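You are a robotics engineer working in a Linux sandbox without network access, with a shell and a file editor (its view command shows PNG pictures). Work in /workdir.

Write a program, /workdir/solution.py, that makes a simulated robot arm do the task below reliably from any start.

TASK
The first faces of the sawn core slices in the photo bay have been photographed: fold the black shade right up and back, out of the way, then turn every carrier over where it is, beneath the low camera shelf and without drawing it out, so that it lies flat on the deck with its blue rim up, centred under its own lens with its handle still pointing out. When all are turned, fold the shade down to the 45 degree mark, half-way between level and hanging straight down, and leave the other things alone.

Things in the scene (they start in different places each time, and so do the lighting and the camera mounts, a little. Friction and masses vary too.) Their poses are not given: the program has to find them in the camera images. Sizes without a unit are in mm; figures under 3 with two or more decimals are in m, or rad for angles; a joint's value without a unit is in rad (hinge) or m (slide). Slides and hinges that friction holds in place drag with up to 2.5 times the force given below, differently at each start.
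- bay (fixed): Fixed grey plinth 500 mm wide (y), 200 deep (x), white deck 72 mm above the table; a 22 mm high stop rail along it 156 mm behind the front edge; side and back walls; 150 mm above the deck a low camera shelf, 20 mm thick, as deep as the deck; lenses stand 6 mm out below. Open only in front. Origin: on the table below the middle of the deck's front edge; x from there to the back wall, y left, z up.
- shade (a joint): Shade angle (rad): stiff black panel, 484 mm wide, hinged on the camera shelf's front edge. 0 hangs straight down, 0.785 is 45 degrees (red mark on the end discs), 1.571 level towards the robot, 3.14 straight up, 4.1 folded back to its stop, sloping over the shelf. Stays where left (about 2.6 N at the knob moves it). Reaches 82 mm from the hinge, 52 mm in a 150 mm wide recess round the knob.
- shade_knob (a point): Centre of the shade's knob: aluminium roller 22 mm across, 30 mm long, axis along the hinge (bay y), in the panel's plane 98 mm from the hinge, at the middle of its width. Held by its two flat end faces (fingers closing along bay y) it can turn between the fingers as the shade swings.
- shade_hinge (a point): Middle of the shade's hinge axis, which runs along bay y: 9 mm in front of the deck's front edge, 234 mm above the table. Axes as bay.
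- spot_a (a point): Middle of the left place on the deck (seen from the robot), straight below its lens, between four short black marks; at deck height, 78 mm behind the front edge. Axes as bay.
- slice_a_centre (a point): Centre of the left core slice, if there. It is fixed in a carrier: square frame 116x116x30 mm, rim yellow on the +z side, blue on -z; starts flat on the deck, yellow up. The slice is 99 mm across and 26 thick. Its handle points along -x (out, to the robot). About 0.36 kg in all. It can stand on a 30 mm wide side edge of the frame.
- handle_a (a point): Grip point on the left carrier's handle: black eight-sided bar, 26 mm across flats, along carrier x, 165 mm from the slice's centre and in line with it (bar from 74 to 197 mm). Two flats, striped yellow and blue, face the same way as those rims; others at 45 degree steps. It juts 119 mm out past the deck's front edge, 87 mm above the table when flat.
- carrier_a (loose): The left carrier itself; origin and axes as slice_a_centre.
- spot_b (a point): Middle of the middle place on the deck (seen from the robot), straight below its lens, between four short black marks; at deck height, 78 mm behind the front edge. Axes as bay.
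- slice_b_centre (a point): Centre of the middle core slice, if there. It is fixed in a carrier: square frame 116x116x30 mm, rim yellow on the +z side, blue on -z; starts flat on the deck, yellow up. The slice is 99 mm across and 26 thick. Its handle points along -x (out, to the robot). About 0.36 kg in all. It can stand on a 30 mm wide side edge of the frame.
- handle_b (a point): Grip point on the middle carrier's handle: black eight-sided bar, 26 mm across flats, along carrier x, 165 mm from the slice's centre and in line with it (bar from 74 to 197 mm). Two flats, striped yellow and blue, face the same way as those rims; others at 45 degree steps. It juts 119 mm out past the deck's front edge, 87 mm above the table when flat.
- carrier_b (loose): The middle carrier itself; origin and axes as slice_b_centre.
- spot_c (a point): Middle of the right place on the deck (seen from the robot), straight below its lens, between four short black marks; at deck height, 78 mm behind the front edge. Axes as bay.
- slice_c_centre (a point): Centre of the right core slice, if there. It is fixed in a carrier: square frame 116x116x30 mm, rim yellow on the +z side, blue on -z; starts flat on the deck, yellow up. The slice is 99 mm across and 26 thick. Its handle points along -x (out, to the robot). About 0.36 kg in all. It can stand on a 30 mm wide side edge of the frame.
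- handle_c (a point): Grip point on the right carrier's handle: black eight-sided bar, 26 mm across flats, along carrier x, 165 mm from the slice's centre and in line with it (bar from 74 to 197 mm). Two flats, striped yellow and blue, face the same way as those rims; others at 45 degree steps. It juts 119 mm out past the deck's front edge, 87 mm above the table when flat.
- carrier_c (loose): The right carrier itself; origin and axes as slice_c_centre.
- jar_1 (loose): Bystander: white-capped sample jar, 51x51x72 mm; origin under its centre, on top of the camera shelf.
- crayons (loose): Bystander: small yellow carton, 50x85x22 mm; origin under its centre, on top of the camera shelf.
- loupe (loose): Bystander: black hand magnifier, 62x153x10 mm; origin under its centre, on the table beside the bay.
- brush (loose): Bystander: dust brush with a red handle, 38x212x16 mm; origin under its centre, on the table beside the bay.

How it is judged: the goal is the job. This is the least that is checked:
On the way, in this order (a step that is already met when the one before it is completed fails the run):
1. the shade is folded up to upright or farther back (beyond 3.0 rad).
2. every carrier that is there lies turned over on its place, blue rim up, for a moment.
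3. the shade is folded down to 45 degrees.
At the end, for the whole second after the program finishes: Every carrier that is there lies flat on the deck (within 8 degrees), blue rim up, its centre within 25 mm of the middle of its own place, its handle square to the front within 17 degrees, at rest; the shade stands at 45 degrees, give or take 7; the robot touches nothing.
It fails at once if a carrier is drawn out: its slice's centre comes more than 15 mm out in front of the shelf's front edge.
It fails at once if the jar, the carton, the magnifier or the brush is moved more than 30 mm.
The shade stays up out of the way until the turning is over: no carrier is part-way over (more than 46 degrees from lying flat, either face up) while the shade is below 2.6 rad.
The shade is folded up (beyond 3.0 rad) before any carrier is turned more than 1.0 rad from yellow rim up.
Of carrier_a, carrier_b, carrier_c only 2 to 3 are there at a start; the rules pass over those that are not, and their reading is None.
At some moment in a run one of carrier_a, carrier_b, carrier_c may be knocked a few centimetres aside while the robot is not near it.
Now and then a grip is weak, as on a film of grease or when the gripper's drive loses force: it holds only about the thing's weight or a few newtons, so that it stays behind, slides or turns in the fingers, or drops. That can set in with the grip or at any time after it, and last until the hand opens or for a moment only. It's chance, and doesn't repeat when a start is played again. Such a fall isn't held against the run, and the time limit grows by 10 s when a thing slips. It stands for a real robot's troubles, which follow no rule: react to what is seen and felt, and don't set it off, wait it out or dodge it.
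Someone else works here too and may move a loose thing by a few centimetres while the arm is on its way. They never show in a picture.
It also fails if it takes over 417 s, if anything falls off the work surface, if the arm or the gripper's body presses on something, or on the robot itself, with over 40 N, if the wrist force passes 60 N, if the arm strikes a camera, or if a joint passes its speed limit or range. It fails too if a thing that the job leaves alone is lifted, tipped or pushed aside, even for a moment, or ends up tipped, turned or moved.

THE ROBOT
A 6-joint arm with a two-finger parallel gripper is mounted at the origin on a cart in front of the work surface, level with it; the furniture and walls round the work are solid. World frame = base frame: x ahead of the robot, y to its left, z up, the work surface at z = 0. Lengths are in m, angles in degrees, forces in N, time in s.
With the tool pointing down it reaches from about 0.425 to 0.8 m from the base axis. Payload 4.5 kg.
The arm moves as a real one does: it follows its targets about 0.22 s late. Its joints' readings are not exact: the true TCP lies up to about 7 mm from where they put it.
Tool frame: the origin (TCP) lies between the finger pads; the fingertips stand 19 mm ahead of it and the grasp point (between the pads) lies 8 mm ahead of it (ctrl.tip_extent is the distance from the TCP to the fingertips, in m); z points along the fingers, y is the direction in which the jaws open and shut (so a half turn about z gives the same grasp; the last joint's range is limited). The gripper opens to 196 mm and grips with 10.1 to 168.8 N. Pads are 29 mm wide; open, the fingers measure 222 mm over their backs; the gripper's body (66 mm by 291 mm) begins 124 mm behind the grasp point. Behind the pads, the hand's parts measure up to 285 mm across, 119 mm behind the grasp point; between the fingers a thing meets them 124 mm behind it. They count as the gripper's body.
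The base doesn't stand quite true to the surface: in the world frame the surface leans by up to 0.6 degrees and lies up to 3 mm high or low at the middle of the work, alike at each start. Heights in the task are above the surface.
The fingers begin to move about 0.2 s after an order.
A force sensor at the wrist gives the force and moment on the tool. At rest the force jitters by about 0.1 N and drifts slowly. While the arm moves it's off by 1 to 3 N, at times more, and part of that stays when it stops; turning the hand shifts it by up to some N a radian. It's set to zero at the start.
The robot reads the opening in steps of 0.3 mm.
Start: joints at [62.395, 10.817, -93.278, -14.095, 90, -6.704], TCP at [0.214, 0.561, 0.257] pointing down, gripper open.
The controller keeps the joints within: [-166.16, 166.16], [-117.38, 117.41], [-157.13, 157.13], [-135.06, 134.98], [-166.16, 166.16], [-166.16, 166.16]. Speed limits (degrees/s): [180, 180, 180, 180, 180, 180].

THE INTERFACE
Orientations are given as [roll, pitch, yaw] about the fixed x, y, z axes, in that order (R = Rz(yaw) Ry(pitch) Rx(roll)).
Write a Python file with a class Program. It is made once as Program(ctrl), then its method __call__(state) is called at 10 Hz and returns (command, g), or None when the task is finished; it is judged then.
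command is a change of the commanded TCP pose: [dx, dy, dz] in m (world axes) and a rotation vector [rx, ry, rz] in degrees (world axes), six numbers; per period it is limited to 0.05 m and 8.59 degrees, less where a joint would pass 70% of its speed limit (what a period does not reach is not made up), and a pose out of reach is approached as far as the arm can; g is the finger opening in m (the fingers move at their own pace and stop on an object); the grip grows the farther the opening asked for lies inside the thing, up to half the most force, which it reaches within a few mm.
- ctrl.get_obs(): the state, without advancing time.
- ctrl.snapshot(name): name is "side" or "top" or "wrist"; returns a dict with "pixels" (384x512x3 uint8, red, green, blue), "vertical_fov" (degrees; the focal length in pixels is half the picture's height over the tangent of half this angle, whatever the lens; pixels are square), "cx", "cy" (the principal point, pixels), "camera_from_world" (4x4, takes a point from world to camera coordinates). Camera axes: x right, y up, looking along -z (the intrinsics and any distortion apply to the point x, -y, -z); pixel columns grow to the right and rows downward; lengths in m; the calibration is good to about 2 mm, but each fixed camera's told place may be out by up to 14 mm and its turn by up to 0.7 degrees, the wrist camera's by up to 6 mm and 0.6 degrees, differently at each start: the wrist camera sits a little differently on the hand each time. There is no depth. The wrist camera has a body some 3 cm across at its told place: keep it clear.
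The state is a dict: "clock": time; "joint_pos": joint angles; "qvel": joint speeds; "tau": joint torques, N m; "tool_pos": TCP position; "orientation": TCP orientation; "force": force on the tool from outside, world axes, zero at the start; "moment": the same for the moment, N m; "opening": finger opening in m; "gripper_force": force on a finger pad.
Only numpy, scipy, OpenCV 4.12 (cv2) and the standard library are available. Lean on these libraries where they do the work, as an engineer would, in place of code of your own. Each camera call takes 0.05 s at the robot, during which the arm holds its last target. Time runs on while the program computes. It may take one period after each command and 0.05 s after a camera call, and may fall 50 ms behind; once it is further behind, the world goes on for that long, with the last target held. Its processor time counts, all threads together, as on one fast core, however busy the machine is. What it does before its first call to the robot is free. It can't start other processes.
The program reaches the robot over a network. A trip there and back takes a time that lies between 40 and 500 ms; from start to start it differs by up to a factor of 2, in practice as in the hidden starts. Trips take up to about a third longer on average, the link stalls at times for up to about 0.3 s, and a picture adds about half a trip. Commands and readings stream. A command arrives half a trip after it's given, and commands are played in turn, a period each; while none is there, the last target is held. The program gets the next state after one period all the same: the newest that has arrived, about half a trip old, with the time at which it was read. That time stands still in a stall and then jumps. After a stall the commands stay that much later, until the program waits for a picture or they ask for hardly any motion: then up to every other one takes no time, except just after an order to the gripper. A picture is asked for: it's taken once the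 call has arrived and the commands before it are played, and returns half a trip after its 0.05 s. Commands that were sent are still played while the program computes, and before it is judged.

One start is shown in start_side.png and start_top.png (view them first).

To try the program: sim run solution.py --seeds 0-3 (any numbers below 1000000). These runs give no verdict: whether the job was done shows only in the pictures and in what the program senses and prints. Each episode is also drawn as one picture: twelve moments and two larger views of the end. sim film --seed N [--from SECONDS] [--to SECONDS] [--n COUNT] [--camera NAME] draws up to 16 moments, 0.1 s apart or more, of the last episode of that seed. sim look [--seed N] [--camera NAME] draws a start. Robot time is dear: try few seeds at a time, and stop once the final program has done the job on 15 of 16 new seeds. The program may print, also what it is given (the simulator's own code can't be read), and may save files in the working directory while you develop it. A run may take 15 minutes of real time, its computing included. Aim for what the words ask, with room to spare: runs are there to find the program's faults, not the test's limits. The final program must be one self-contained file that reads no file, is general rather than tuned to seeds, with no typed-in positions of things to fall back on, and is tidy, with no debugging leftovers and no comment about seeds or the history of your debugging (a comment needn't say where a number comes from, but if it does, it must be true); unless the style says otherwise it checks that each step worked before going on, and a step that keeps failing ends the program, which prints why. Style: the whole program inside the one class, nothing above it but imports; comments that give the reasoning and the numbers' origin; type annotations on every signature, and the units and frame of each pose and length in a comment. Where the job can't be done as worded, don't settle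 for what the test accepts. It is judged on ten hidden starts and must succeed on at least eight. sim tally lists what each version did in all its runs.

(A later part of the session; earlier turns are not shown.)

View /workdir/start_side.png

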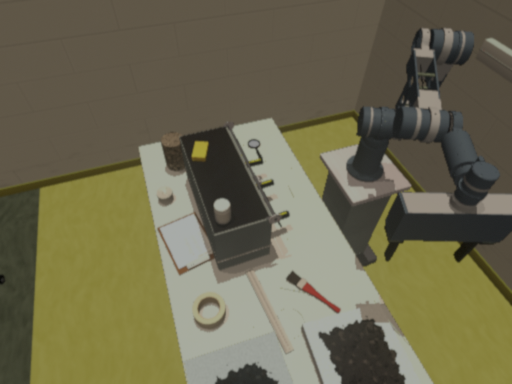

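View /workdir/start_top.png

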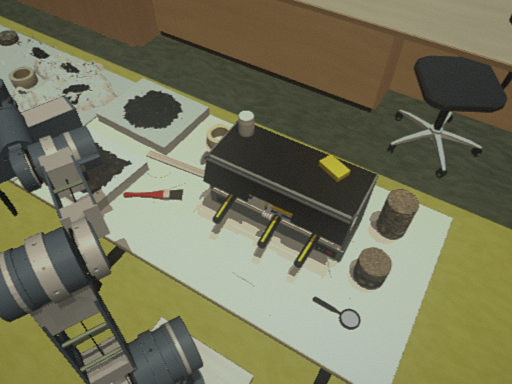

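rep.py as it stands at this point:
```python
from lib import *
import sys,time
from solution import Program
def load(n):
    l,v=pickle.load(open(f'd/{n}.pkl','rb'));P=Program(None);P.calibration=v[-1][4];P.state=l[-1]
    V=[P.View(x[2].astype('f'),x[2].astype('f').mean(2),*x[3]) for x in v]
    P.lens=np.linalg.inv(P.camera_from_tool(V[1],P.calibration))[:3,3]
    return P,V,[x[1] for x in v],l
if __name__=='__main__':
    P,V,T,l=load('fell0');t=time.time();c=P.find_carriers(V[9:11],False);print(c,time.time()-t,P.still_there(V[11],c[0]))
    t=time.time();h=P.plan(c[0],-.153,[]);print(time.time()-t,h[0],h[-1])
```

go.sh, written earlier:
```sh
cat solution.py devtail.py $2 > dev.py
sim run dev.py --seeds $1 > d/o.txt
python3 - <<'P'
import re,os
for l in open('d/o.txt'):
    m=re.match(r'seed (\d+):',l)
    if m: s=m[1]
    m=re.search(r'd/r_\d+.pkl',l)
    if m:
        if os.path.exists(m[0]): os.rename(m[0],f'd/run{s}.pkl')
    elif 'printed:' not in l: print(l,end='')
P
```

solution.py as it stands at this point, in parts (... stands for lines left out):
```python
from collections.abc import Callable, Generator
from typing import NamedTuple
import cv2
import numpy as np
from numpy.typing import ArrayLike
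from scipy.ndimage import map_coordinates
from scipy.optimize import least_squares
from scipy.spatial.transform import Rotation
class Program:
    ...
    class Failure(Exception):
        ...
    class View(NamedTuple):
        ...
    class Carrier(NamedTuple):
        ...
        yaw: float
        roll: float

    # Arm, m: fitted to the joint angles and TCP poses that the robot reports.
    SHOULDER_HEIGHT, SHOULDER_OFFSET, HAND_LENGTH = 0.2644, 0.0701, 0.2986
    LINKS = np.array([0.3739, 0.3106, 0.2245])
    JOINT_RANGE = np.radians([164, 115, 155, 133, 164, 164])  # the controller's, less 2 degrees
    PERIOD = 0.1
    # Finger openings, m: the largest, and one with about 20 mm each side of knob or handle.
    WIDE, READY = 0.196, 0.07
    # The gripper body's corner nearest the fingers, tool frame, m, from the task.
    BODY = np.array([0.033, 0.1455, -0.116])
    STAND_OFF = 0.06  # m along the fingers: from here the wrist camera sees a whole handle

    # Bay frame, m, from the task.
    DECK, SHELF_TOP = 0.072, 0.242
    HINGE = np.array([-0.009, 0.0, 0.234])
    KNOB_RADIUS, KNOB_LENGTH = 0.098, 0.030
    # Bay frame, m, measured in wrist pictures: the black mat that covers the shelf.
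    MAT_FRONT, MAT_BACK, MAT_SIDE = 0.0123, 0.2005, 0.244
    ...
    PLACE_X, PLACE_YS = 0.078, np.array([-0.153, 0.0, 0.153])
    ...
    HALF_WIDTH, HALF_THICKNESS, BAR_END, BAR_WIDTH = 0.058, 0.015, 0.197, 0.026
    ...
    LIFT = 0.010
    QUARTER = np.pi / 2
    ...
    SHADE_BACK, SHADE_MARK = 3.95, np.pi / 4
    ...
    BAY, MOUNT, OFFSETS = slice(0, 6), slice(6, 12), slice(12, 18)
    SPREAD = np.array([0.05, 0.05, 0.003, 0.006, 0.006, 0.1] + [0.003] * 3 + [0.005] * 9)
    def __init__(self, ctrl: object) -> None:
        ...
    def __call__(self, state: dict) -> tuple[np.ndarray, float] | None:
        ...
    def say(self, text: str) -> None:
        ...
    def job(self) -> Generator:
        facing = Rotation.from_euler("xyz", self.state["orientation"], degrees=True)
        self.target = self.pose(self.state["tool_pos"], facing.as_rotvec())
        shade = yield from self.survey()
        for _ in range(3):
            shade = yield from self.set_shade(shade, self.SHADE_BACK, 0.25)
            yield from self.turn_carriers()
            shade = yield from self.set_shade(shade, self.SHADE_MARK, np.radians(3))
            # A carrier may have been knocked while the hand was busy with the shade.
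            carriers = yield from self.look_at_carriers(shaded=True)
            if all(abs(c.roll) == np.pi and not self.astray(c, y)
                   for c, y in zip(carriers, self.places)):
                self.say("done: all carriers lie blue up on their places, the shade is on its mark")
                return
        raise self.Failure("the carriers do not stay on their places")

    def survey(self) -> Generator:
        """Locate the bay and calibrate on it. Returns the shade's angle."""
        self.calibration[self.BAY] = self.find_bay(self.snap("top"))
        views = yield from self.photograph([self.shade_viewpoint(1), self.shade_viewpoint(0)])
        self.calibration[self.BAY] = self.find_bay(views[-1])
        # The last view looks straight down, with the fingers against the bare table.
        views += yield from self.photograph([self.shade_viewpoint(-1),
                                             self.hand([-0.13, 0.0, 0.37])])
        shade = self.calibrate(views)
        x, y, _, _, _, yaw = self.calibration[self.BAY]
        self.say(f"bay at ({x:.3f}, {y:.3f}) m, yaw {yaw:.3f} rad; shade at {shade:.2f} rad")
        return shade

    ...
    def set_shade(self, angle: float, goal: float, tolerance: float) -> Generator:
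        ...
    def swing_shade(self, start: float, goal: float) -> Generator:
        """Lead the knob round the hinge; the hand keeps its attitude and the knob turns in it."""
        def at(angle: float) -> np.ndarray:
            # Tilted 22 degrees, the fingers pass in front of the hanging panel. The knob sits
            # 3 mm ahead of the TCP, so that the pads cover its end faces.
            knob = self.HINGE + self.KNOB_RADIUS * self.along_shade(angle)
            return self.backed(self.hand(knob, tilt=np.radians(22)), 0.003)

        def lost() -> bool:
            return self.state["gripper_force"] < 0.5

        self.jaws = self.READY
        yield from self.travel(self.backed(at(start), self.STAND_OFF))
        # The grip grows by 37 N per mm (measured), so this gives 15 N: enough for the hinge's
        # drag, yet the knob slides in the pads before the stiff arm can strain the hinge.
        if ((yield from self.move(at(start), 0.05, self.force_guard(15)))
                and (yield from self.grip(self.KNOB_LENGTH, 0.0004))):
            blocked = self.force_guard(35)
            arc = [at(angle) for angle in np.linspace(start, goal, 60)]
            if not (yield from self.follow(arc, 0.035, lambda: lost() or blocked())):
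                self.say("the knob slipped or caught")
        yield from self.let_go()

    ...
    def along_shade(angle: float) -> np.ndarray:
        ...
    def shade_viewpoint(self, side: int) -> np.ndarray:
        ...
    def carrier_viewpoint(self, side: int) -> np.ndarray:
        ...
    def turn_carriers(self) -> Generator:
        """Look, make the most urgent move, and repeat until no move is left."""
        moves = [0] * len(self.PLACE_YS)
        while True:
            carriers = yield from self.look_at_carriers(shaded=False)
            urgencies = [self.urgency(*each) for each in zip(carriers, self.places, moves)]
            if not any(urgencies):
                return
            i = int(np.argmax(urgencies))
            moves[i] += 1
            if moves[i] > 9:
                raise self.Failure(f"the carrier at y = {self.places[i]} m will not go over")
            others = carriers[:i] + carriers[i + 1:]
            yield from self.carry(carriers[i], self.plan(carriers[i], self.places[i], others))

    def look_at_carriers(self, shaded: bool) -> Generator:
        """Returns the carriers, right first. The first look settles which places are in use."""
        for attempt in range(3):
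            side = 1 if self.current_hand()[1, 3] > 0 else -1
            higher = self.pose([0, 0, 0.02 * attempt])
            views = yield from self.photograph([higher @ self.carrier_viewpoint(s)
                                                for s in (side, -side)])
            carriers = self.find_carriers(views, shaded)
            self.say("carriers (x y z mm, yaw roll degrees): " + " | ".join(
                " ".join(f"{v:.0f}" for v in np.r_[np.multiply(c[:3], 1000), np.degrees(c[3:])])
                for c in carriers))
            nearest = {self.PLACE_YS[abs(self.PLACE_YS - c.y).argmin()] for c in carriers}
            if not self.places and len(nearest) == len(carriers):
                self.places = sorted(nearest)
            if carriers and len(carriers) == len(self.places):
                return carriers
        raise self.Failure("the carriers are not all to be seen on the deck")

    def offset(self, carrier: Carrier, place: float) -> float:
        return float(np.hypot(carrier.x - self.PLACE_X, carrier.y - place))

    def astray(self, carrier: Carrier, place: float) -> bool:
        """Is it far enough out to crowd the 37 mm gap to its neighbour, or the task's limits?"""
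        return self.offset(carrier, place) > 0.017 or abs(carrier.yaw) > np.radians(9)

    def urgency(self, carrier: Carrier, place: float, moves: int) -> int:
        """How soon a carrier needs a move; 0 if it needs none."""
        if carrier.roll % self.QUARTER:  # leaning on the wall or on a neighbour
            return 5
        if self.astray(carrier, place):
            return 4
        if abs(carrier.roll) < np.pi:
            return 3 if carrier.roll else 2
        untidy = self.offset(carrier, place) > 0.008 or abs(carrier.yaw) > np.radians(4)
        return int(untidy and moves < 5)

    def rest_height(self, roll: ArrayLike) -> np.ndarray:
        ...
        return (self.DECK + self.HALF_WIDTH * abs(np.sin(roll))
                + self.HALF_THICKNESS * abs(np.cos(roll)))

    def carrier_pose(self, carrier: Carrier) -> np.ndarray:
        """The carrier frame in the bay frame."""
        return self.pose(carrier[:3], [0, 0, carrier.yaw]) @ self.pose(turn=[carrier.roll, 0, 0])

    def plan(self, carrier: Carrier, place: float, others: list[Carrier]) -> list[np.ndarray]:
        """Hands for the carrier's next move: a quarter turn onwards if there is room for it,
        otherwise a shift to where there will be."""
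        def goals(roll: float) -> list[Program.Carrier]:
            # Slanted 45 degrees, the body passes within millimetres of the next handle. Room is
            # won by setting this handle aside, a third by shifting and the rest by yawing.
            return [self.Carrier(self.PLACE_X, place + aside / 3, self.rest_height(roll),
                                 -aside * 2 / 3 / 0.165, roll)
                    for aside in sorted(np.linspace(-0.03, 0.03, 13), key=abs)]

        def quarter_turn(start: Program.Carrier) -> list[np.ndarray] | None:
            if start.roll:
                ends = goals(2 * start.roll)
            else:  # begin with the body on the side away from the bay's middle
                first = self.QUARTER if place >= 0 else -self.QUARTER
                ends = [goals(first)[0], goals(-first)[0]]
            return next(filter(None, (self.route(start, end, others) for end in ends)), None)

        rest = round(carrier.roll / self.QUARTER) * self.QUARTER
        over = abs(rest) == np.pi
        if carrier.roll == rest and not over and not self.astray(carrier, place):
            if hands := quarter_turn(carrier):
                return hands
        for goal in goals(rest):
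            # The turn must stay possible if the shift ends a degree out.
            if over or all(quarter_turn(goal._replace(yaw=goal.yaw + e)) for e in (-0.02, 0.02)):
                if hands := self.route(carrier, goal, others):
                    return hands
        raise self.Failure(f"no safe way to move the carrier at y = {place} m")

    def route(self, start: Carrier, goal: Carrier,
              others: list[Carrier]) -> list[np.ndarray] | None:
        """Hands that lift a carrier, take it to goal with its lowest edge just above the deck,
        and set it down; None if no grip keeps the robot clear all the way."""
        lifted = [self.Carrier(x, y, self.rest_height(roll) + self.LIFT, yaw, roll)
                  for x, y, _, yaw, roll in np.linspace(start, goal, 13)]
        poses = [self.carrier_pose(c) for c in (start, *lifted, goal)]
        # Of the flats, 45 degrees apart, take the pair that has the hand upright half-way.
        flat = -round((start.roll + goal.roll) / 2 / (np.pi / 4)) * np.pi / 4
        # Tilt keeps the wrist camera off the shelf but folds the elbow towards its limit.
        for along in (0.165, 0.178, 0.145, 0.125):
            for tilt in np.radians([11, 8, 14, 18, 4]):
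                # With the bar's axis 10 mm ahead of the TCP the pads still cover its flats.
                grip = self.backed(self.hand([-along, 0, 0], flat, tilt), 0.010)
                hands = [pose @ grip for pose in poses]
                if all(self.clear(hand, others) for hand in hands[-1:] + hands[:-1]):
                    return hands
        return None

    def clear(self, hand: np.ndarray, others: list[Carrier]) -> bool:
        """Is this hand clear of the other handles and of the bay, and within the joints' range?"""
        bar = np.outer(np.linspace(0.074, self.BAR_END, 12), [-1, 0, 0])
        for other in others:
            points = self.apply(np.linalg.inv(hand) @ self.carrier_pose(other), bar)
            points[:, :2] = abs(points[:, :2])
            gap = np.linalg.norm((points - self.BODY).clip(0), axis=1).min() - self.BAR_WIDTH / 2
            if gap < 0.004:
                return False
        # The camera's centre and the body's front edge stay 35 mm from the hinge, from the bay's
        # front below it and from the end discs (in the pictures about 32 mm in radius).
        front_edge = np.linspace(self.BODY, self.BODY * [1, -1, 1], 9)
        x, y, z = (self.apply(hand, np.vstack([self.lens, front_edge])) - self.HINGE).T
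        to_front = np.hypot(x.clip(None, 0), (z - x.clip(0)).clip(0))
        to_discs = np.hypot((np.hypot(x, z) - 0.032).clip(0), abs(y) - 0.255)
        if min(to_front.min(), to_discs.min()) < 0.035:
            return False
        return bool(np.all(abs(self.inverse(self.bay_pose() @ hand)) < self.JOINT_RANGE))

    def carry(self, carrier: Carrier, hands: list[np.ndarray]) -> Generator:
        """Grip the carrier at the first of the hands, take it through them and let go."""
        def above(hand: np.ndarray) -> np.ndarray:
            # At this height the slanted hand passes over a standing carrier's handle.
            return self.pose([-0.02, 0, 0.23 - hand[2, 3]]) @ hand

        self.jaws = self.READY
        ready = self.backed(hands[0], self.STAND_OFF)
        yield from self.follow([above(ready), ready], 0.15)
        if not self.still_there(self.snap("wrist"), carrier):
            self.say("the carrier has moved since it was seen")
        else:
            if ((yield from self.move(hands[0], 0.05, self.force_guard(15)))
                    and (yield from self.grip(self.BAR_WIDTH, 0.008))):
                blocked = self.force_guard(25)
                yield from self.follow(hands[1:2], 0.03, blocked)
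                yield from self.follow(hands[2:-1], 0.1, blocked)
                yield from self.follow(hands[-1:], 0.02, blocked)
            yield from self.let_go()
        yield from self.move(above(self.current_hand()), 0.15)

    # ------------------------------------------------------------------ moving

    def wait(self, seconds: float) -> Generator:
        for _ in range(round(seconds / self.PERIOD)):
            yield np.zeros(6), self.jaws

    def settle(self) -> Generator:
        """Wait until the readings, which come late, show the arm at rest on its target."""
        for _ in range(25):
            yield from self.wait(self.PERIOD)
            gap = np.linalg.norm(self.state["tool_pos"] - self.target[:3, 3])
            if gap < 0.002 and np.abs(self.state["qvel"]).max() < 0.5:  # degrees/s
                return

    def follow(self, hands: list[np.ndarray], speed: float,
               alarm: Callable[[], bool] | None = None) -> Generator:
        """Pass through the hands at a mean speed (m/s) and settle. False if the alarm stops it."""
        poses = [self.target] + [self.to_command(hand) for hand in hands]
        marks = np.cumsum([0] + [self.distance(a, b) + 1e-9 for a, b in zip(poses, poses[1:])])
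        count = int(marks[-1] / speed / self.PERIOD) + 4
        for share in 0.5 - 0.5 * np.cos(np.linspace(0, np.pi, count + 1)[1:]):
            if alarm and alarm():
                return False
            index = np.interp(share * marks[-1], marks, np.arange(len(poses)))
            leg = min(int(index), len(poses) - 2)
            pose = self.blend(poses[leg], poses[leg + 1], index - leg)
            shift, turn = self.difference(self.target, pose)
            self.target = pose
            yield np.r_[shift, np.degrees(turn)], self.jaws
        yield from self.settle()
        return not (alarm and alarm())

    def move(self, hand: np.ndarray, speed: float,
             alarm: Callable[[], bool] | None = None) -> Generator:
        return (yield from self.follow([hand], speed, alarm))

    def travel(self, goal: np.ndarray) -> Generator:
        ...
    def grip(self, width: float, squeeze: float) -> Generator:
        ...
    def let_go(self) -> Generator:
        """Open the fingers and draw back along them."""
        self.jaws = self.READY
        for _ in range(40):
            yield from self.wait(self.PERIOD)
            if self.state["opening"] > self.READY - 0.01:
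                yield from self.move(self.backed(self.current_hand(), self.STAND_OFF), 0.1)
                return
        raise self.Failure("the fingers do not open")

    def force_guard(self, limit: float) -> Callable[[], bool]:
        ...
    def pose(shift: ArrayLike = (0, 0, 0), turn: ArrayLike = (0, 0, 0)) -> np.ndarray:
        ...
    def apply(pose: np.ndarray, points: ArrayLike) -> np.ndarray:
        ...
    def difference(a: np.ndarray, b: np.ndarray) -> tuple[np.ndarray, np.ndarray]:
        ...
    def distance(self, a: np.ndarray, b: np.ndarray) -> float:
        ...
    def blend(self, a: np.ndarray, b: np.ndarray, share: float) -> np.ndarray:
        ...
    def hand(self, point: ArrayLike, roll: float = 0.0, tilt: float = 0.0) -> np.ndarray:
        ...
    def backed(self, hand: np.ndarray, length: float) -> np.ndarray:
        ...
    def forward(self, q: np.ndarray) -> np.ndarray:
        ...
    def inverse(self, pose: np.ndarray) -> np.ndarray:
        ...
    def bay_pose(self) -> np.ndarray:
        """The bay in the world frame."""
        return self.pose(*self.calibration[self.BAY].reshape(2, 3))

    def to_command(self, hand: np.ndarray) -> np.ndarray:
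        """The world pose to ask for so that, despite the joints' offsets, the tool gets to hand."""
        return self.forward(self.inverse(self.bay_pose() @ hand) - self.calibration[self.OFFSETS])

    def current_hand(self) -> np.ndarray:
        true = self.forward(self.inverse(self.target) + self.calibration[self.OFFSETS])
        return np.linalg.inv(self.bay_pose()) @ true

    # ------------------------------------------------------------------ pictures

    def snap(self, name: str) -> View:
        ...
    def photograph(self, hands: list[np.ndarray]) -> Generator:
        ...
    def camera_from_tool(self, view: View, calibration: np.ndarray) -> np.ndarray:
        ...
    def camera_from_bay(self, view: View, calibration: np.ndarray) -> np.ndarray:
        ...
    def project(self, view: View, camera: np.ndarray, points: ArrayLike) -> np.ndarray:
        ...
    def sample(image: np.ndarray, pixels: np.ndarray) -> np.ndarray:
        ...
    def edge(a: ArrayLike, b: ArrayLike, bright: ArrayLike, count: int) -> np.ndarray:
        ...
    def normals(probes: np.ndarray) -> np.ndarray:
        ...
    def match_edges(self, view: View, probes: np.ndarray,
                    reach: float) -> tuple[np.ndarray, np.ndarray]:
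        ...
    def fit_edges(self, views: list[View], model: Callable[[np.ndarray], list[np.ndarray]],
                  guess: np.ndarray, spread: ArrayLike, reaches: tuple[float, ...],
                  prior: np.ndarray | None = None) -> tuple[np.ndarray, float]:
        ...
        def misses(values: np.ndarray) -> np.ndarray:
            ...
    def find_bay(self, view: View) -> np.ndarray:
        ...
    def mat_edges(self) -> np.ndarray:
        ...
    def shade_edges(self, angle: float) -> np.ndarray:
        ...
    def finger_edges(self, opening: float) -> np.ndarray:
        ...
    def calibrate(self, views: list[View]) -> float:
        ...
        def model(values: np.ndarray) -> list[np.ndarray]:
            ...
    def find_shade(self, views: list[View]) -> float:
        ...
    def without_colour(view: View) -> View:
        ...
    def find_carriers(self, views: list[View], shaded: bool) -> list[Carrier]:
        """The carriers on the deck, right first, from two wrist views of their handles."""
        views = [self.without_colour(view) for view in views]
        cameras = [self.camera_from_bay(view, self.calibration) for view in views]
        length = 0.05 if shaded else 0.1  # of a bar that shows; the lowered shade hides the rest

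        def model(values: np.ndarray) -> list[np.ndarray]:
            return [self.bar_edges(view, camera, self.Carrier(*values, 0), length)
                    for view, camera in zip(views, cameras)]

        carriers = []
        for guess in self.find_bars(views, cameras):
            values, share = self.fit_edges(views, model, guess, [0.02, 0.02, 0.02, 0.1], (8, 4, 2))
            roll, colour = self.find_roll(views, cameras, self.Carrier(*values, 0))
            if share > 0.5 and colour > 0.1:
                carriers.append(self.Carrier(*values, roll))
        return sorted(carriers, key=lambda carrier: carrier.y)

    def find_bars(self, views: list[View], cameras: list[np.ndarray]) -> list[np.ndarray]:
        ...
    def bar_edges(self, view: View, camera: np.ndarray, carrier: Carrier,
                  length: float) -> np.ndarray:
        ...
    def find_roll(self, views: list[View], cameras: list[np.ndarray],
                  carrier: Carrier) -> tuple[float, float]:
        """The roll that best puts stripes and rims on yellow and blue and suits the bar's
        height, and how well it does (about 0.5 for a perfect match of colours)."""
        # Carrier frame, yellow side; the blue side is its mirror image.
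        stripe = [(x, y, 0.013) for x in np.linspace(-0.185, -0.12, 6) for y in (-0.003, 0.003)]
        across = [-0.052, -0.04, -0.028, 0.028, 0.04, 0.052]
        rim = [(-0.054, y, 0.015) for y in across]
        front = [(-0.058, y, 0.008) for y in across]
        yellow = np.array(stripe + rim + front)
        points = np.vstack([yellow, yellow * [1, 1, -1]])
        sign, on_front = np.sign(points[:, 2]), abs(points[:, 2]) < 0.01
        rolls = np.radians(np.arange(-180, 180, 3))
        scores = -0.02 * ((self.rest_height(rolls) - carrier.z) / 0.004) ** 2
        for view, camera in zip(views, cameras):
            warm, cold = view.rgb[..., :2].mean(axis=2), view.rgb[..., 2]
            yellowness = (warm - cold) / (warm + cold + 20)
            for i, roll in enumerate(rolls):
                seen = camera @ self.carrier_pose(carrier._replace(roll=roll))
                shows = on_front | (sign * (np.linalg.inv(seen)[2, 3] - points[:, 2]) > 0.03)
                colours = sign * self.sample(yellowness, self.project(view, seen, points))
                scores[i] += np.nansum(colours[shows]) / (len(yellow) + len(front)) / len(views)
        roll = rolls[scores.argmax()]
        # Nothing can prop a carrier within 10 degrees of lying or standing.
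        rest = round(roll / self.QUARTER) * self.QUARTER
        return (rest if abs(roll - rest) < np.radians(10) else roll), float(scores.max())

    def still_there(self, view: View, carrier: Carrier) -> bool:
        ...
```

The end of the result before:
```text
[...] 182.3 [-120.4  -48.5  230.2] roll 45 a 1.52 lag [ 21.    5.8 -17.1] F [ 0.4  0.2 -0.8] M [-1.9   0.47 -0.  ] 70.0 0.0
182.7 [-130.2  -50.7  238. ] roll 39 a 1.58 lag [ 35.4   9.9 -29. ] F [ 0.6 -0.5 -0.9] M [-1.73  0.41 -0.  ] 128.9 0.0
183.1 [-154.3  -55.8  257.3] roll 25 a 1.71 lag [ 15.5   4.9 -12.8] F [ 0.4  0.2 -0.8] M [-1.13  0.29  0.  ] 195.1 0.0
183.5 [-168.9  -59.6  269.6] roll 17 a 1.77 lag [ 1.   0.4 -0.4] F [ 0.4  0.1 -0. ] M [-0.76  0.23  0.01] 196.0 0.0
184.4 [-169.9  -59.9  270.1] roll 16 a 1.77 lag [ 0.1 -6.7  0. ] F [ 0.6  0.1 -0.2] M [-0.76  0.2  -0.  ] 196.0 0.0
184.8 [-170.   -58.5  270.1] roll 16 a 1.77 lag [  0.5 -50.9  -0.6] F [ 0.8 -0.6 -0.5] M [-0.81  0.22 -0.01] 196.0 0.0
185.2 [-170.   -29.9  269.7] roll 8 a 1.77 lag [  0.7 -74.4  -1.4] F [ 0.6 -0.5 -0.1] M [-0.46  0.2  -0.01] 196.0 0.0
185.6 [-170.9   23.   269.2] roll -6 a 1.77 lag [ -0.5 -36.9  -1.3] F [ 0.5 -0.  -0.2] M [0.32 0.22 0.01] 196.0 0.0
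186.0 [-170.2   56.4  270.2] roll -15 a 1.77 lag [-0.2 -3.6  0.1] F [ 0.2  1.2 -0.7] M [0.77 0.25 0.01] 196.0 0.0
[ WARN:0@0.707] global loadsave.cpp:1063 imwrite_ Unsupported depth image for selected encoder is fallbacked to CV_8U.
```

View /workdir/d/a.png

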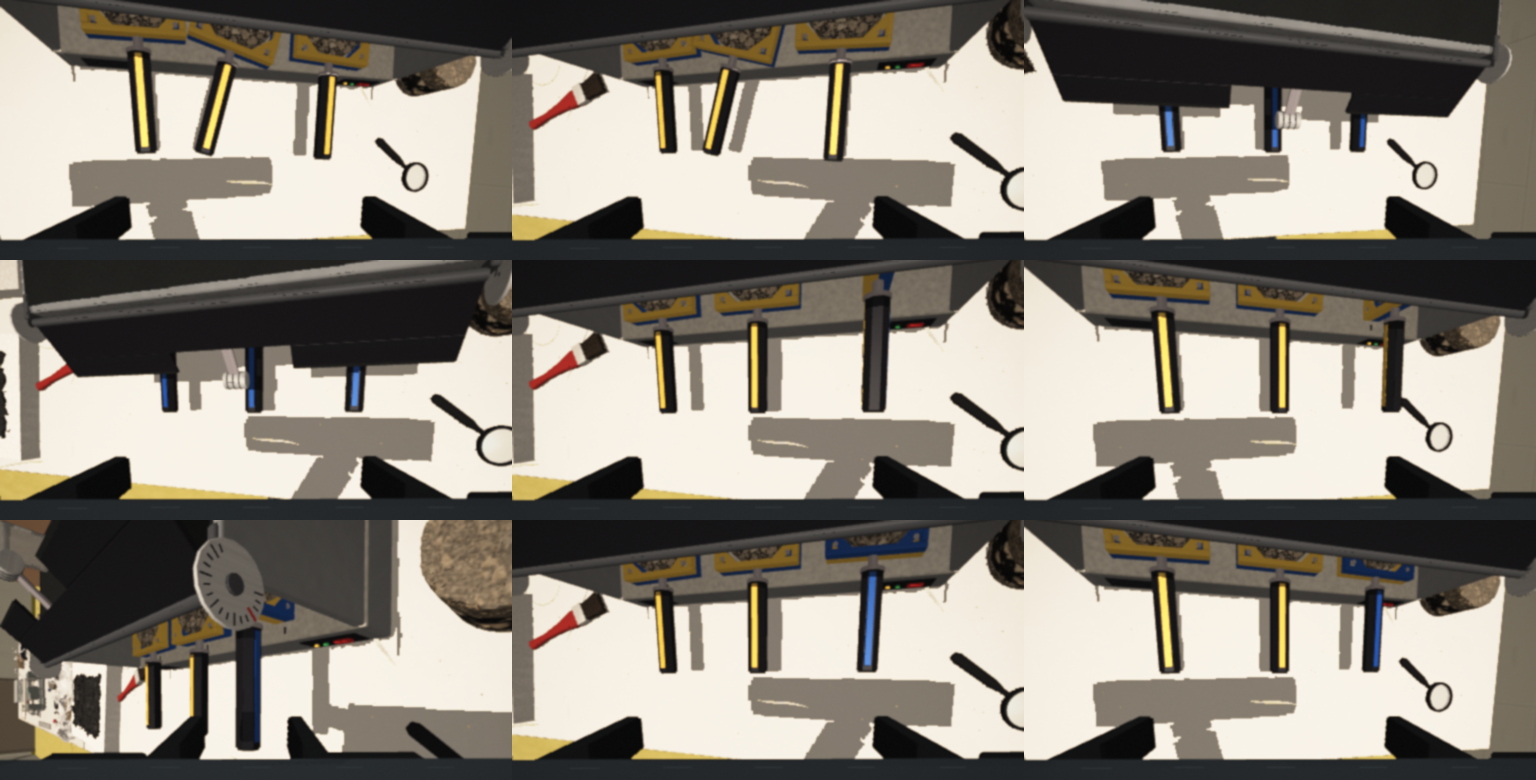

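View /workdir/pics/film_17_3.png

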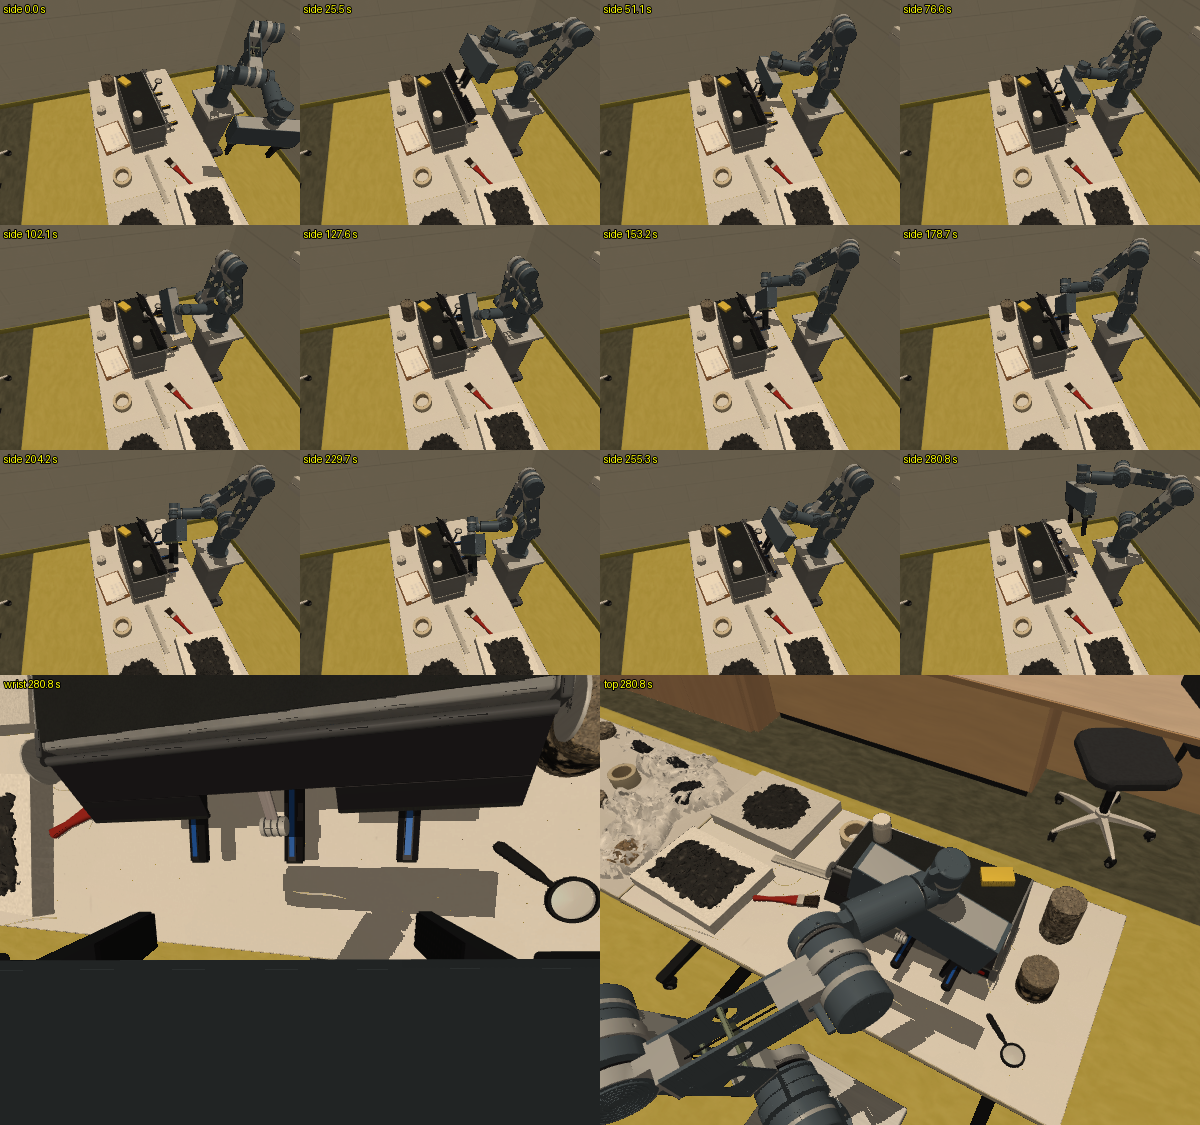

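```bash
cd /workdir; cat > ed.py <<'E'
s=open('solution.py').read()
def rep(a,b):
    global s
    assert s.count(a)==1,a
    s=s.replace(a,b)
def between(a,b,new):
    global s
    i=s.index(a);j=s.index(b,i);s=s[:i]+new+s[j:]
def save(): open('solution.py','w').write(s)
E
python3 - <<'E'
from ed import *
rep("one with about 20 mm each side","one with 15 mm or more each side");rep("0.196, 0.07\n","0.196, 0.06\n")
rep('''    STAND_OFF =''','''    HAND_MOMENT = 2.65  # N m: the hand's weight times its lever, measured by tilting it
    STAND_OFF =''')
rep('''        shade = yield from self.survey()
''','''        shade = yield from self.survey()
        yield from self.look_at_carriers(shaded=True)  # to learn whose place is whose
''')
between('''            urgencies = [''','''    def look_at_carriers''','''            urgencies = [self.urgency(*each) for each in zip(carriers, self.places, moves)]
            if not any(urgencies):
                return
            for i in sorted(np.flatnonzero(urgencies), key=lambda k: -urgencies[k]):
                if hands := self.plan(carriers[i], self.places[i], carriers[:i] + carriers[i + 1:]):
                    break
            else:
                raise self.Failure("no carrier that needs a move can be gripped safely")
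            moves[i] += 1
            if moves[i] > 9:
                raise self.Failure(f"the carrier at y = {self.places[i]} m will not go over")
            yield from self.carry(carriers[i], hands)

''')
rep('''The first look settles which places are in use."""''','''They cannot pass each other, so once the places in
        use are known, their order tells whose is whose however far one is knocked."""''')
rep('''            if not self.places and len(nearest) == len(carriers):''','''            if len(nearest) == len(carriers) > len(self.places):''')
rep('''if carriers and len(carriers) == len(self.places):''','''if len(carriers) == len(self.places) >= 2:''')
rep('''place: float, moves: int) -> int:''','''place: float, moves: int) -> float:''')
rep('''            return 4
''','''            return 4 + self.offset(carrier, place)
''')
rep('''    def plan(self, carrier: Carrier, place: float, others: list[Carrier]) -> list[np.ndarray]:''','''    def plan(self, carrier: Carrier, place: float,
             others: list[Carrier]) -> list[np.ndarray] | None:''')
rep('''otherwise a shift to where there will be."""''','''otherwise a shift onto its place that makes the room; None if neither is safe."""''')
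rep('''        raise self.Failure(f"no safe way to move the carrier at y = {place} m")''','''        # Neighbours that are themselves astray leave no room yet; put this one back meanwhile.
        misplaced = carrier.roll != rest or self.astray(carrier, place)
        return self.route(carrier, goals(rest)[0], others) if misplaced else None''')
between('''        lifted = [''','''        poses = [self.carrier_pose(c)''','''        way = np.linspace(start, goal, 13)
        if start.roll % self.QUARTER:  # take it off what it leans on before levelling it
            aside = goal._replace(roll=start.roll)
            way = np.vstack([np.linspace(start, aside, 7), np.linspace(aside, goal, 7)[1:]])
        lifted = [self.Carrier(x, y, self.rest_height(roll) + self.LIFT, yaw, roll)
                  for x, y, _, yaw, roll in way]
''')
rep("[11, 8, 14, 18, 4]","[11, 8, 14, 18, 4, 0]")
between('''            gap = np.linalg.norm((points''','''        # The camera's centre''','''            gap = min(np.linalg.norm((points - corner).clip(0), axis=1).min()
                      for corner in (self.BODY, fingertip)) - self.BAR_WIDTH / 2
            if gap < 0.004:
                return False
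''')
rep('''        for other in others:
''','''        fingertip = np.array([0.0145, self.READY / 2 + 0.013, 0.019])  # outer corner, tool frame
        for other in others:
''')
between('''        if not self.still_there(''','''    # ------------------------------------------------------------------ moving''','''        if self.still_there(self.snap("wrist"), carrier):
            empty = self.load_moment()
            # 8 mm of squeeze gives the full grip, which the frame's overhang needs.
            if ((yield from self.move(hands[0], 0.05, self.force_guard(15)))
                    and (yield from self.grip(self.BAR_WIDTH, 0.008))):
                yield from self.lead(hands, empty)
            yield from self.let_go()
        else:
            self.say("the carrier has moved since it was seen")
        yield from self.stream([above(self.current_hand())], 0.15)

    def lead(self, hands: list[np.ndarray], empty: float) -> Generator:
        """Take the gripped carrier through the hands; if it slips or catches, set it down at
        the nearer end of them. empty is the load moment (N m) before it was gripped."""
        def stopped() -> bool:
            return blocked() or self.state["opening"] < self.BAR_WIDTH - 0.004

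        def upset() -> bool:
            # Held out, a carrier adds about 0.6 N m; sunk onto the deck, next to nothing.
            return stopped() or self.load_moment() - empty < 0.2

        blocked = self.force_guard(25)
        yield from self.move(hands[1], 0.03, stopped)
        if (yield from self.follow(hands[2:-1], 0.1, upset)):
            yield from self.move(hands[-1], 0.02, stopped)
            return
        self.say("the carrier slipped or caught")
        yield from self.settle()
        here = int(np.argmin([self.distance(self.current_hand(), hand) for hand in hands]))
        yield from self.follow(hands[here:] if 2 * here > len(hands) else hands[here::-1],
                               0.06, stopped)

    def load_moment(self) -> float:
        """The wrist's moment about bay y (N m), less that of the hand's own weight."""
        fingers = self.reported_pose()[:3, 2]
        moment = self.state["moment"] - self.HAND_MOMENT * np.cross(fingers, [0, 0, -1])
        return float(moment @ self.bay_pose()[:3, 1])

''')
between('''        facing = Rotation''','''        shade = yield from self.survey''','''        self.target = self.reported_pose()
''')
rep('''    def current_hand(self) -> np.ndarray:
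''','''    def reported_pose(self) -> np.ndarray:
        """The TCP pose in the world frame as the robot reads it."""
        facing = Rotation.from_euler("xyz", self.state["orientation"], degrees=True)
        return self.pose(self.state["tool_pos"], facing.as_rotvec())

    def current_hand(self) -> np.ndarray:
        """The hand that the commanded pose amounts to."""
''')
between('''        for _ in range(25):''','''        poses = [self.target]''','''        for _ in range(25):
            yield from self.wait(self.PERIOD)
            resting = np.abs(self.state["qvel"]).max() < 0.5  # degrees/s
            if resting and self.distance(self.reported_pose(), self.target) < 0.002:
                return
        # Off target with nothing pushing: the controller cut a step short, so count on from here.
        if resting and np.linalg.norm(self.state["force"]) < 8:
            self.target = self.reported_pose()

    def stream(self, hands: list[np.ndarray], speed: float,
               alarm: Callable[[], bool] | None = None) -> Generator:
        """Command an eased move through the hands at a mean speed (m/s). False on the alarm."""
''')
rep('''            yield np.r_[shift, np.degrees(turn)], self.jaws
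''','''            yield np.r_[shift, np.degrees(turn)], self.jaws
        return True

    def follow(self, hands: list[np.ndarray], speed: float,
               alarm: Callable[[], bool] | None = None) -> Generator:
        """As stream, and wait for the arm to arrive."""
        if not (yield from self.stream(hands, speed, alarm)):
            return False
''')
rep("yield from self.move(self.backed(self.current_hand(), self.STAND_OFF), 0.1)","yield from self.stream([self.backed(self.current_hand(), self.STAND_OFF)], 0.1)")
rep("length = 0.05 if shaded","length = 0.045 if shaded")
rep("self.find_roll(views, cameras, self.Carrier(*values, 0))","self.find_roll(views, cameras, self.Carrier(*values, 0), shaded)")
rep('''                carriers.append(self.Carrier(*values, roll))''','''                x, y, z, yaw = values
                z = z if roll % self.QUARTER else self.rest_height(roll)
                carriers.append(self.Carrier(x, y, z, yaw, roll))''')
rep("carrier: Carrier) -> tuple[float, float]:","carrier: Carrier, shaded: bool) -> tuple[float, float]:")
rep("np.linspace(-0.185, -0.12, 6)","np.linspace(-0.187, -0.15, 6)")
rep("across = [-0.052,","across = [] if shaded else [-0.052,")
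save()
E
cat > t3.py <<'E'
from rep import *
for n in('run2','run3'):
    P,V,T,l=load(n)
    for k in(-6,-4): print(np.array(P.find_carriers(V[k:k+2],True)))
rng=np.random.default_rng(0);C=P.Carrier;bad=0;N=[];Q=[]
for it in range(250):
    P.calibration[:6]=rng.uniform(.54,.6),rng.uniform(.02,.12),0,0,0,rng.uniform(-.14,.14)
    P.lens=np.array([.073,.012,-.227])+rng.uniform(-.005,.005,3)
    cs=[C(.078+rng.uniform(-.008,.008),y+rng.uniform(-.01,.01),.087,rng.uniform(-.08,.08),0.) for y in P.PLACE_YS]
    k=rng.integers(3);r=rng.choice([0,0,np.pi/2,-np.pi/2,np.pi,.3,-2.8,2.2])
    cs[k]=C(rng.uniform(.03,.098),cs[k].y+rng.uniform(-.04,.04),P.rest_height(r),rng.uniform(-.3,.3),r);c0=cs[k]
    mv=[0]*3
    while sum(mv)<20:
        u=[P.urgency(*e) for e in zip(cs,P.PLACE_YS,mv)]
        if not any(u):break
        for i in sorted(np.flatnonzero(u),key=lambda k:-u[k]):
            if h:=P.plan(cs[i],P.PLACE_YS[i],cs[:i]+cs[i+1:]):break
        else: bad+=1;print(P.calibration[:6],k,np.array(c0),u);break
        T=h[-1]@np.linalg.inv(h[0])@P.carrier_pose(cs[i]);e=R.from_matrix(T[:3,:3]).as_euler('xyz')
        cs[i]=C(T[0,3],T[1,3]+rng.normal()*.001,T[2,3],e[2]+rng.normal()*.008,round(e[0]/P.QUARTER)*P.QUARTER);mv[i]+=1
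        for a in(h[0],h[-1]):
            b=P.backed(a,.06)
            for x in(b,P.pose([-.02,0,.23-b[2,3]])@b,P.carrier_viewpoint(1),P.carrier_viewpoint(-1),P.shade_viewpoint(0),P.hand([-.11,0,.234],0,.384),P.hand([-.085,0,.17],0,.384)): Q.append(np.degrees(abs(P.inverse(P.bay_pose()@x))))
    N.append(sum(mv))
print(bad,np.bincount(N),np.max(Q,0))
E
time python3 t3.py
```

```text
[[ 0.0789 -0.1504  0.087  -0.0165 -3.1416]
 [ 0.0788  0.0015  0.087   0.0039 -3.1416]
 [ 0.0793  0.152   0.087   0.0182 -3.1416]]
[[ 0.0782 -0.1641  0.087  -0.1006 -3.1416]
 [ 0.0791 -0.1512  0.087  -0.0208 -3.1416]
 [ 0.0788  0.0027  0.087   0.0092 -3.1416]
 [ 0.0797  0.1519  0.087   0.0174 -3.1416]]
[[ 0.0798 -0.1507  0.087  -0.0152 -3.1416]
 [ 0.0784  0.0016  0.087   0.0085 -3.1416]
 [ 0.0794  0.1435  0.087  -0.0022  3.1416]]
[[ 0.0799 -0.1509  0.087  -0.0159 -3.1416]
 [ 0.0786  0.0012  0.087   0.0077 -3.1416]
 [ 0.0797  0.1493  0.087   0.008  -3.1416]]
[0.5582 0.0746 0.     0.     0.     0.0315] 0 [ 0.0961 -0.1226  0.087   0.2764  0.    ] [4.035345182176086, 0, 0]
[0.5525 0.085  0.     0.     0.     0.092 ] 2 [ 0.0967  0.1746  0.1056  0.2468 -2.8   ] [0, 0, 5]
[ 0.5868  0.0468  0.      0.      0.     -0.0402] 1 [ 0.0909 -0.0164  0.1056  0.2702 -2.8   ] [0, 5, 0]
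[0.599  0.0954 0.     0.     0.     0.0035] 2 [ 0.0897  0.1384  0.087  -0.2754  0.    ] [0, 0, 4.018694559482795]
[ 0.5518  0.0898  0.      0.      0.     -0.0124] 2 [0.0915 0.15   0.1035 0.2679 0.3   ] [0, 0, 5]
[ 0.5707  0.0484  0.      0.      0.     -0.0166] 0 [ 0.0974 -0.1256  0.1035  0.2933  0.3   ] [5, 0, 0]
[0.5655 0.1034 0.     0.     0.     0.1046] 0 [ 0.0928 -0.1308  0.13    0.2802 -1.5708] [4.026669910577877, 0, 0]
7 [ 0  0  0  0  6 54 83 89 18] [ 56.481   44.8362 158.2377 113.2041 137.7394  65.7459]

real	1m2.683s
user	1m2.555s
sys	0m0.404s
```

```bash
cd /workdir; python3 - <<'E'
from ed import *
between('''        for _ in range(3):
            shade = yield''','''    def survey''','''        while True:
            shade = yield from self.set_shade(shade, self.SHADE_BACK, 0.25)
            turned = yield from self.turn_carriers()
            shade = yield from self.set_shade(shade, self.SHADE_MARK, np.radians(3))
            # A carrier may have been knocked meanwhile; only the handles' ends show now.
            seen = yield from self.look_at_carriers(shaded=True)
            if len(seen) == len(turned) and max(map(self.ends_apart, seen, turned)) < 0.008:
                self.say("done: all carriers lie blue up on their places, the shade is on its mark")
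                return
            if self.state["clock"] > self.LAST_CALL:
                raise self.Failure("a carrier has moved and no time is left to put it back")

''')
rep('''    PERIOD = 0.1
''','''    PERIOD = 0.1
    LAST_CALL = 330  # s: the 417 allowed, less a carrier move and two swings of the shade
''')
rep('''until no move is left."""''','''until no move is left. Returns the carriers."""''')
rep('"""Look, make the most urgent move, and repeat until no move is left. Returns','"""Look and make the most urgent move until no move is left. Returns')
rep('''            if not any(urgencies):
                return
''','''            if not any(urgencies):
                return carriers
''')
rep("int(untidy and moves < 5)",'int(untidy and moves < 5 and self.state["clock"] < self.LAST_CALL)')
rep('''    def astray(''','''    def ends_apart(self, a: Carrier, b: Carrier) -> float:
        """Distance (m) between the ends of two carriers' handles."""
        ends = [self.apply(self.carrier_pose(c), [-self.BAR_END, 0, 0]) for c in (a, b)]
        return float(np.linalg.norm(ends[0] - ends[1]))

    def astray(''')
rep('''place: float) -> float:
        return float(np.hypot''','''place: float) -> float:
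        """Distance (m) of a carrier's centre from the place at this bay y."""
        return float(np.hypot''')
rep('''        carriers = []
        for guess''','''        fits = []
        for guess''')
rep('''                carriers.append(self.Carrier(x, y, z, yaw, roll))
''','''                fits.append((share, self.Carrier(x, y, z, yaw, roll)))
        carriers = []
        for _, fit in sorted(fits, reverse=True):  # of several fits to one bar, keep the best
            if all(self.ends_apart(fit, kept) > 0.02 and abs(fit.y - kept.y) > 0.02
                   for kept in carriers):
                carriers.append(fit)
''')
between('''        # The camera's centre and''','''        return bool(np.all(abs''','''        # The camera's centre stays 35 mm, and the body's front edge 20 mm, from the hinge, the
        # folded shade, the bay's front and the end discs (in the pictures about 32 mm in radius).
        front_edge = np.linspace(self.BODY, self.BODY * [1, -1, 1], 15)
        x, y, z = (self.apply(hand, np.vstack([self.lens, front_edge])) - self.HINGE).T
        to_front = np.hypot(x.clip(None, 0), (z - x.clip(0)).clip(0))
        to_discs = np.hypot((np.hypot(x, z) - 0.032).clip(0), abs(y) - 0.255)
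        gaps = np.minimum(to_front, to_discs)
        if gaps[0] < 0.035 or gaps[1:].min() < 0.02:
            return False
''')
between('''            # Tilted 22 degrees''','''        def lost''','''            # The more steeply the panel hangs, the more tilt the fingers need to pass in front of
            # it. The knob sits 3 mm ahead of the TCP, so that the pads cover its end faces.
            tilt = np.radians(np.interp(angle, [0, 1], [28, 15]))
            knob = self.HINGE + self.KNOB_RADIUS * self.along_shade(angle)
            return self.backed(self.hand(knob, tilt=tilt), 0.003)

''')
rep("Lead the knob round the hinge; the hand keeps its attitude and the knob turns in it.","Lead the knob round the hinge, letting it turn between the fingers.")
save()
E
time sh go.sh 4-9
```

```text
seed 4: ran (87.62 s, 5.03 s of it while the program computed)
  peaks (forces smoothed over 0.04 s; joint_speed as a share of its limit): {'wrist_N': 16.11, 'joint_speed': 0.41}
     11.6 s  bay at (0.594, 0.059) m, yaw -0.122 rad; shade at 0.49 rad
     17.5 s  carriers (x y z mm, yaw roll degrees): 84 -142 87 4 0 | 77 159 87 3 0
     45.5 s  shade at 3.96 rad, wanted at 3.95
     50.7 s  carriers (x y z mm, yaw roll degrees): 84 -141 87 4 0 | 77 160 87 3 0
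     74.4 s  carriers (x y z mm, yaw roll degrees): 77 160 87 3 0
     79.6 s  carriers (x y z mm, yaw roll degrees): 77 160 87 3 0
     84.8 s  carriers (x y z mm, yaw roll degrees): 77 160 87 3 0
     84.8 s  giving up: the carriers are not all to be seen on the deck
seed 5: ran (141.62 s, 11.14 s of it while the program computed)
  peaks (forces smoothed over 0.04 s; joint_speed as a share of its limit): {'wrist_N': 16.97, 'joint_speed': 0.44}; upsets: ['carrier_c knocked at 63.1 s']
     10.5 s  bay at (0.581, 0.053) m, yaw -0.079 rad; shade at 0.40 rad
     15.9 s  carriers (x y z mm, yaw roll degrees): 76 -142 87 4 0 | 85 153 87 -2 0
     41.6 s  shade at 3.93 rad, wanted at 3.95
     46.2 s  carriers (x y z mm, yaw roll degrees): 76 -143 87 3 0 | 85 154 87 -2 0
     50.5 s  the carrier has moved since it was seen
     56.6 s  carriers (x y z mm, yaw roll degrees): 77 -143 87 3 0 | 85 154 87 -2 0
     62.0 s  the carrier has moved since it was seen
     67.8 s  carriers (x y z mm, yaw roll degrees): 91 -173 87 8 0 | 85 154 87 -2 0
     72.5 s  the carrier has moved since it was seen
     78.0 s  carriers (x y z mm, yaw roll degrees): 91 -173 87 8 0 | 85 154 87 -2 0
     82.6 s  the carrier has moved since it was seen
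     88.1 s  carriers (x y z mm, yaw roll degrees): 91 -173 87 8 0 | 85 154 87 -2 0
     92.7 s  the carrier has moved since it was seen
     98.4 s  carriers (x y z mm, yaw roll degrees): 91 -173 87 8 0 | 85 153 87 -2 0
    103.0 s  the carrier has moved since it was seen
    108.5 s  carriers (x y z mm, yaw roll degrees): 91 -173 87 8 0 | 85 154 87 -2 0
    113.1 s  the carrier has moved since it was seen
    118.5 s  carriers (x y z mm, yaw roll degrees): 91 -173 87 8 0 | 85 154 87 -2 0
    123.1 s  the carrier has moved since it was seen
    128.6 s  carriers (x y z mm, yaw roll degrees): 91 -173 87 8 0 | 85 154 87 -2 0
    133.2 s  the carrier has moved since it was seen
    138.9 s  carriers (x y z mm, yaw roll degrees): 91 -173 87 8 0 | 85 154 87 -2 0
    138.9 s  giving up: the carrier at y = -0.153 m will not go over
seed 6: ran (209.5 s, 7.14 s of it while the program computed)
  peaks (forces smoothed over 0.04 s; joint_speed as a share of its limit): {'wrist_N': 15.8, 'joint_speed': 0.48}; upsets: ['carrier_a knocked at 21.8 s']
     11.1 s  bay at (0.552, 0.107) m, yaw 0.099 rad; shade at 0.52 rad
     16.8 s  carriers (x y z mm, yaw roll degrees): 84 7 87 -2 0 | 78 147 87 3 0
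     43.0 s  shade at 3.93 rad, wanted at 3.95
     47.9 s  carriers (x y z mm, yaw roll degrees): 84 8 87 -2 0 | 90 173 87 -5 0
     67.3 s  carriers (x y z mm, yaw roll degrees): 84 7 87 -2 0 | 78 154 87 0 0
     90.5 s  carriers (x y z mm, yaw roll degrees): 78 -1 130 -0 90 | 78 153 87 -0 0
     99.2 s  the carrier slipped or caught
    107.5 s  carriers (x y z mm, yaw roll degrees): 78 -0 130 -0 90 | 78 154 87 0 0
    130.8 s  carriers (x y z mm, yaw roll degrees): 79 -1 87 -0 -180 | 78 154 87 0 0
    153.7 s  carriers (x y z mm, yaw roll degrees): 79 -1 87 0 -180 | 80 152 130 -0 90
    177.9 s  carriers (x y z mm, yaw roll degrees): 79 -1 87 0 -180 | 80 151 87 1 -180
    202.1 s  shade at 0.78 rad, wanted at 0.79
    207.0 s  carriers (x y z mm, yaw roll degrees): 79 2 87 1 -180 | 80 152 87 1 -180
    207.0 s  done: all carriers lie blue up on their places, the shade is on its mark
seed 7: ran (194.27 s, 6.58 s of it while the program computed)
  peaks (forces smoothed over 0.04 s; joint_speed as a share of its limit): {'wrist_N': 22.49, 'joint_speed': 0.47}; upsets: ['carrier_a knocked at 33.3 s']
     11.4 s  bay at (0.551, 0.034) m, yaw -0.002 rad; shade at 0.57 rad
     17.4 s  carriers (x y z mm, yaw roll degrees): 80 10 87 1 0 | 82 157 87 -0 0
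     43.2 s  shade at 3.97 rad, wanted at 3.95
     48.5 s  carriers (x y z mm, yaw roll degrees): 80 9 87 1 0 | 32 134 87 4 0
     68.1 s  carriers (x y z mm, yaw roll degrees): 80 9 87 1 0 | 78 153 87 -0 0
     91.5 s  carriers (x y z mm, yaw roll degrees): 79 -2 130 -0 90 | 78 153 87 -0 0
    114.3 s  carriers (x y z mm, yaw roll degrees): 79 -2 87 -0 -180 | 78 153 87 -0 0
    137.5 s  carriers (x y z mm, yaw roll degrees): 79 -2 87 -0 -180 | 80 150 130 -1 90
    162.4 s  carriers (x y z mm, yaw roll degrees): 79 -2 87 -0 -180 | 79 150 87 1 -180
    186.5 s  shade at 0.76 rad, wanted at 0.79
    191.6 s  carriers (x y z mm, yaw roll degrees): 79 -2 87 -0 -180 | 79 150 87 1 -180
    191.6 s  done: all carriers lie blue up on their places, the shade is on its mark
seed 8: ran (232.17 s, 9.02 s of it while the program computed)
  peaks (forces smoothed over 0.04 s; joint_speed as a share of its limit): {'wrist_N': 12.94, 'joint_speed': 0.51}; upsets: ['carrier_c knocked at 17.2 s']
     11.3 s  bay at (0.568, 0.024) m, yaw -0.128 rad; shade at 0.32 rad
     16.9 s  carriers (x y z mm, yaw roll degrees): 84 -141 87 -0 0 | 71 -7 87 -1 0
     43.4 s  shade at 3.92 rad, wanted at 3.95
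     48.2 s  carriers (x y z mm, yaw roll degrees): 83 -119 87 0 0 | 69 19 87 -9 0
     66.6 s  carriers (x y z mm, yaw roll degrees): 78 -154 87 0 0 | 69 19 87 -9 0
     84.6 s  carriers (x y z mm, yaw roll degrees): 78 -154 87 0 0 | 78 -0 87 -0 0
    109.5 s  carriers (x y z mm, yaw roll degrees): 80 -152 130 0 -90 | 78 -1 87 -0 0
    119.7 s  the carrier slipped or caught
    128.1 s  carriers (x y z mm, yaw roll degrees): 81 -151 130 1 -90 | 78 -1 87 -0 0
    152.0 s  carriers (x y z mm, yaw roll degrees): 80 -148 87 -1 -180 | 78 -0 87 -0 0
    174.6 s  carriers (x y z mm, yaw roll degrees): 80 -148 87 -1 -180 | 80 -3 130 -1 90
    200.6 s  carriers (x y z mm, yaw roll degrees): 80 -149 87 -1 -180 | 80 -3 87 -0 -180
    224.7 s  shade at 0.78 rad, wanted at 0.79
    229.5 s  carriers (x y z mm, yaw roll degrees): 80 -147 87 -0 -180 | 80 -2 87 -0 -180
    229.5 s  done: all carriers lie blue up on their places, the shade is on its mark
seed 9: ran (59.73 s, 4.62 s of it while the program computed)
  peaks (forces smoothed over 0.04 s; joint_speed as a share of its limit): {'wrist_N': 15.68, 'joint_speed': 0.39}; upsets: ['carrier_c knocked at 43.2 s']
     11.1 s  bay at (0.591, 0.036) m, yaw 0.074 rad; shade at 0.53 rad
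     16.7 s  carriers (x y z mm, yaw roll degrees): 84 -142 87 -2 0 | 78 -0 87 -4 0 | 86 162 87 -4 0
     42.4 s  shade at 3.91 rad, wanted at 3.95
     47.1 s  carriers (x y z mm, yaw roll degrees): 77 6 87 -6 0 | 86 161 87 -4 0
     52.0 s  carriers (x y z mm, yaw roll degrees): 77 5 87 -6 0 | 86 162 87 -4 0
     56.9 s  carriers (x y z mm, yaw roll degrees): 77 5 87 -6 0 | 86 162 87 -4 0
     56.9 s  giving up: the carriers are not all to be seen on the deck
seed 4 drawn, picture: /workdir/pics/film_23_4.png
seed 5 drawn, picture: /workdir/pics/film_23_5.png
seed 6 drawn, picture: /workdir/pics/film_23_6.png
seed 7 drawn, picture: /workdir/pics/film_23_7.png
seed 8 drawn, picture: /workdir/pics/film_23_8.png
seed 9 drawn, picture: /workdir/pics/film_23_9.png
6 run

real	8m52.217s
user	0m0.106s
sys	0m0.046s
```

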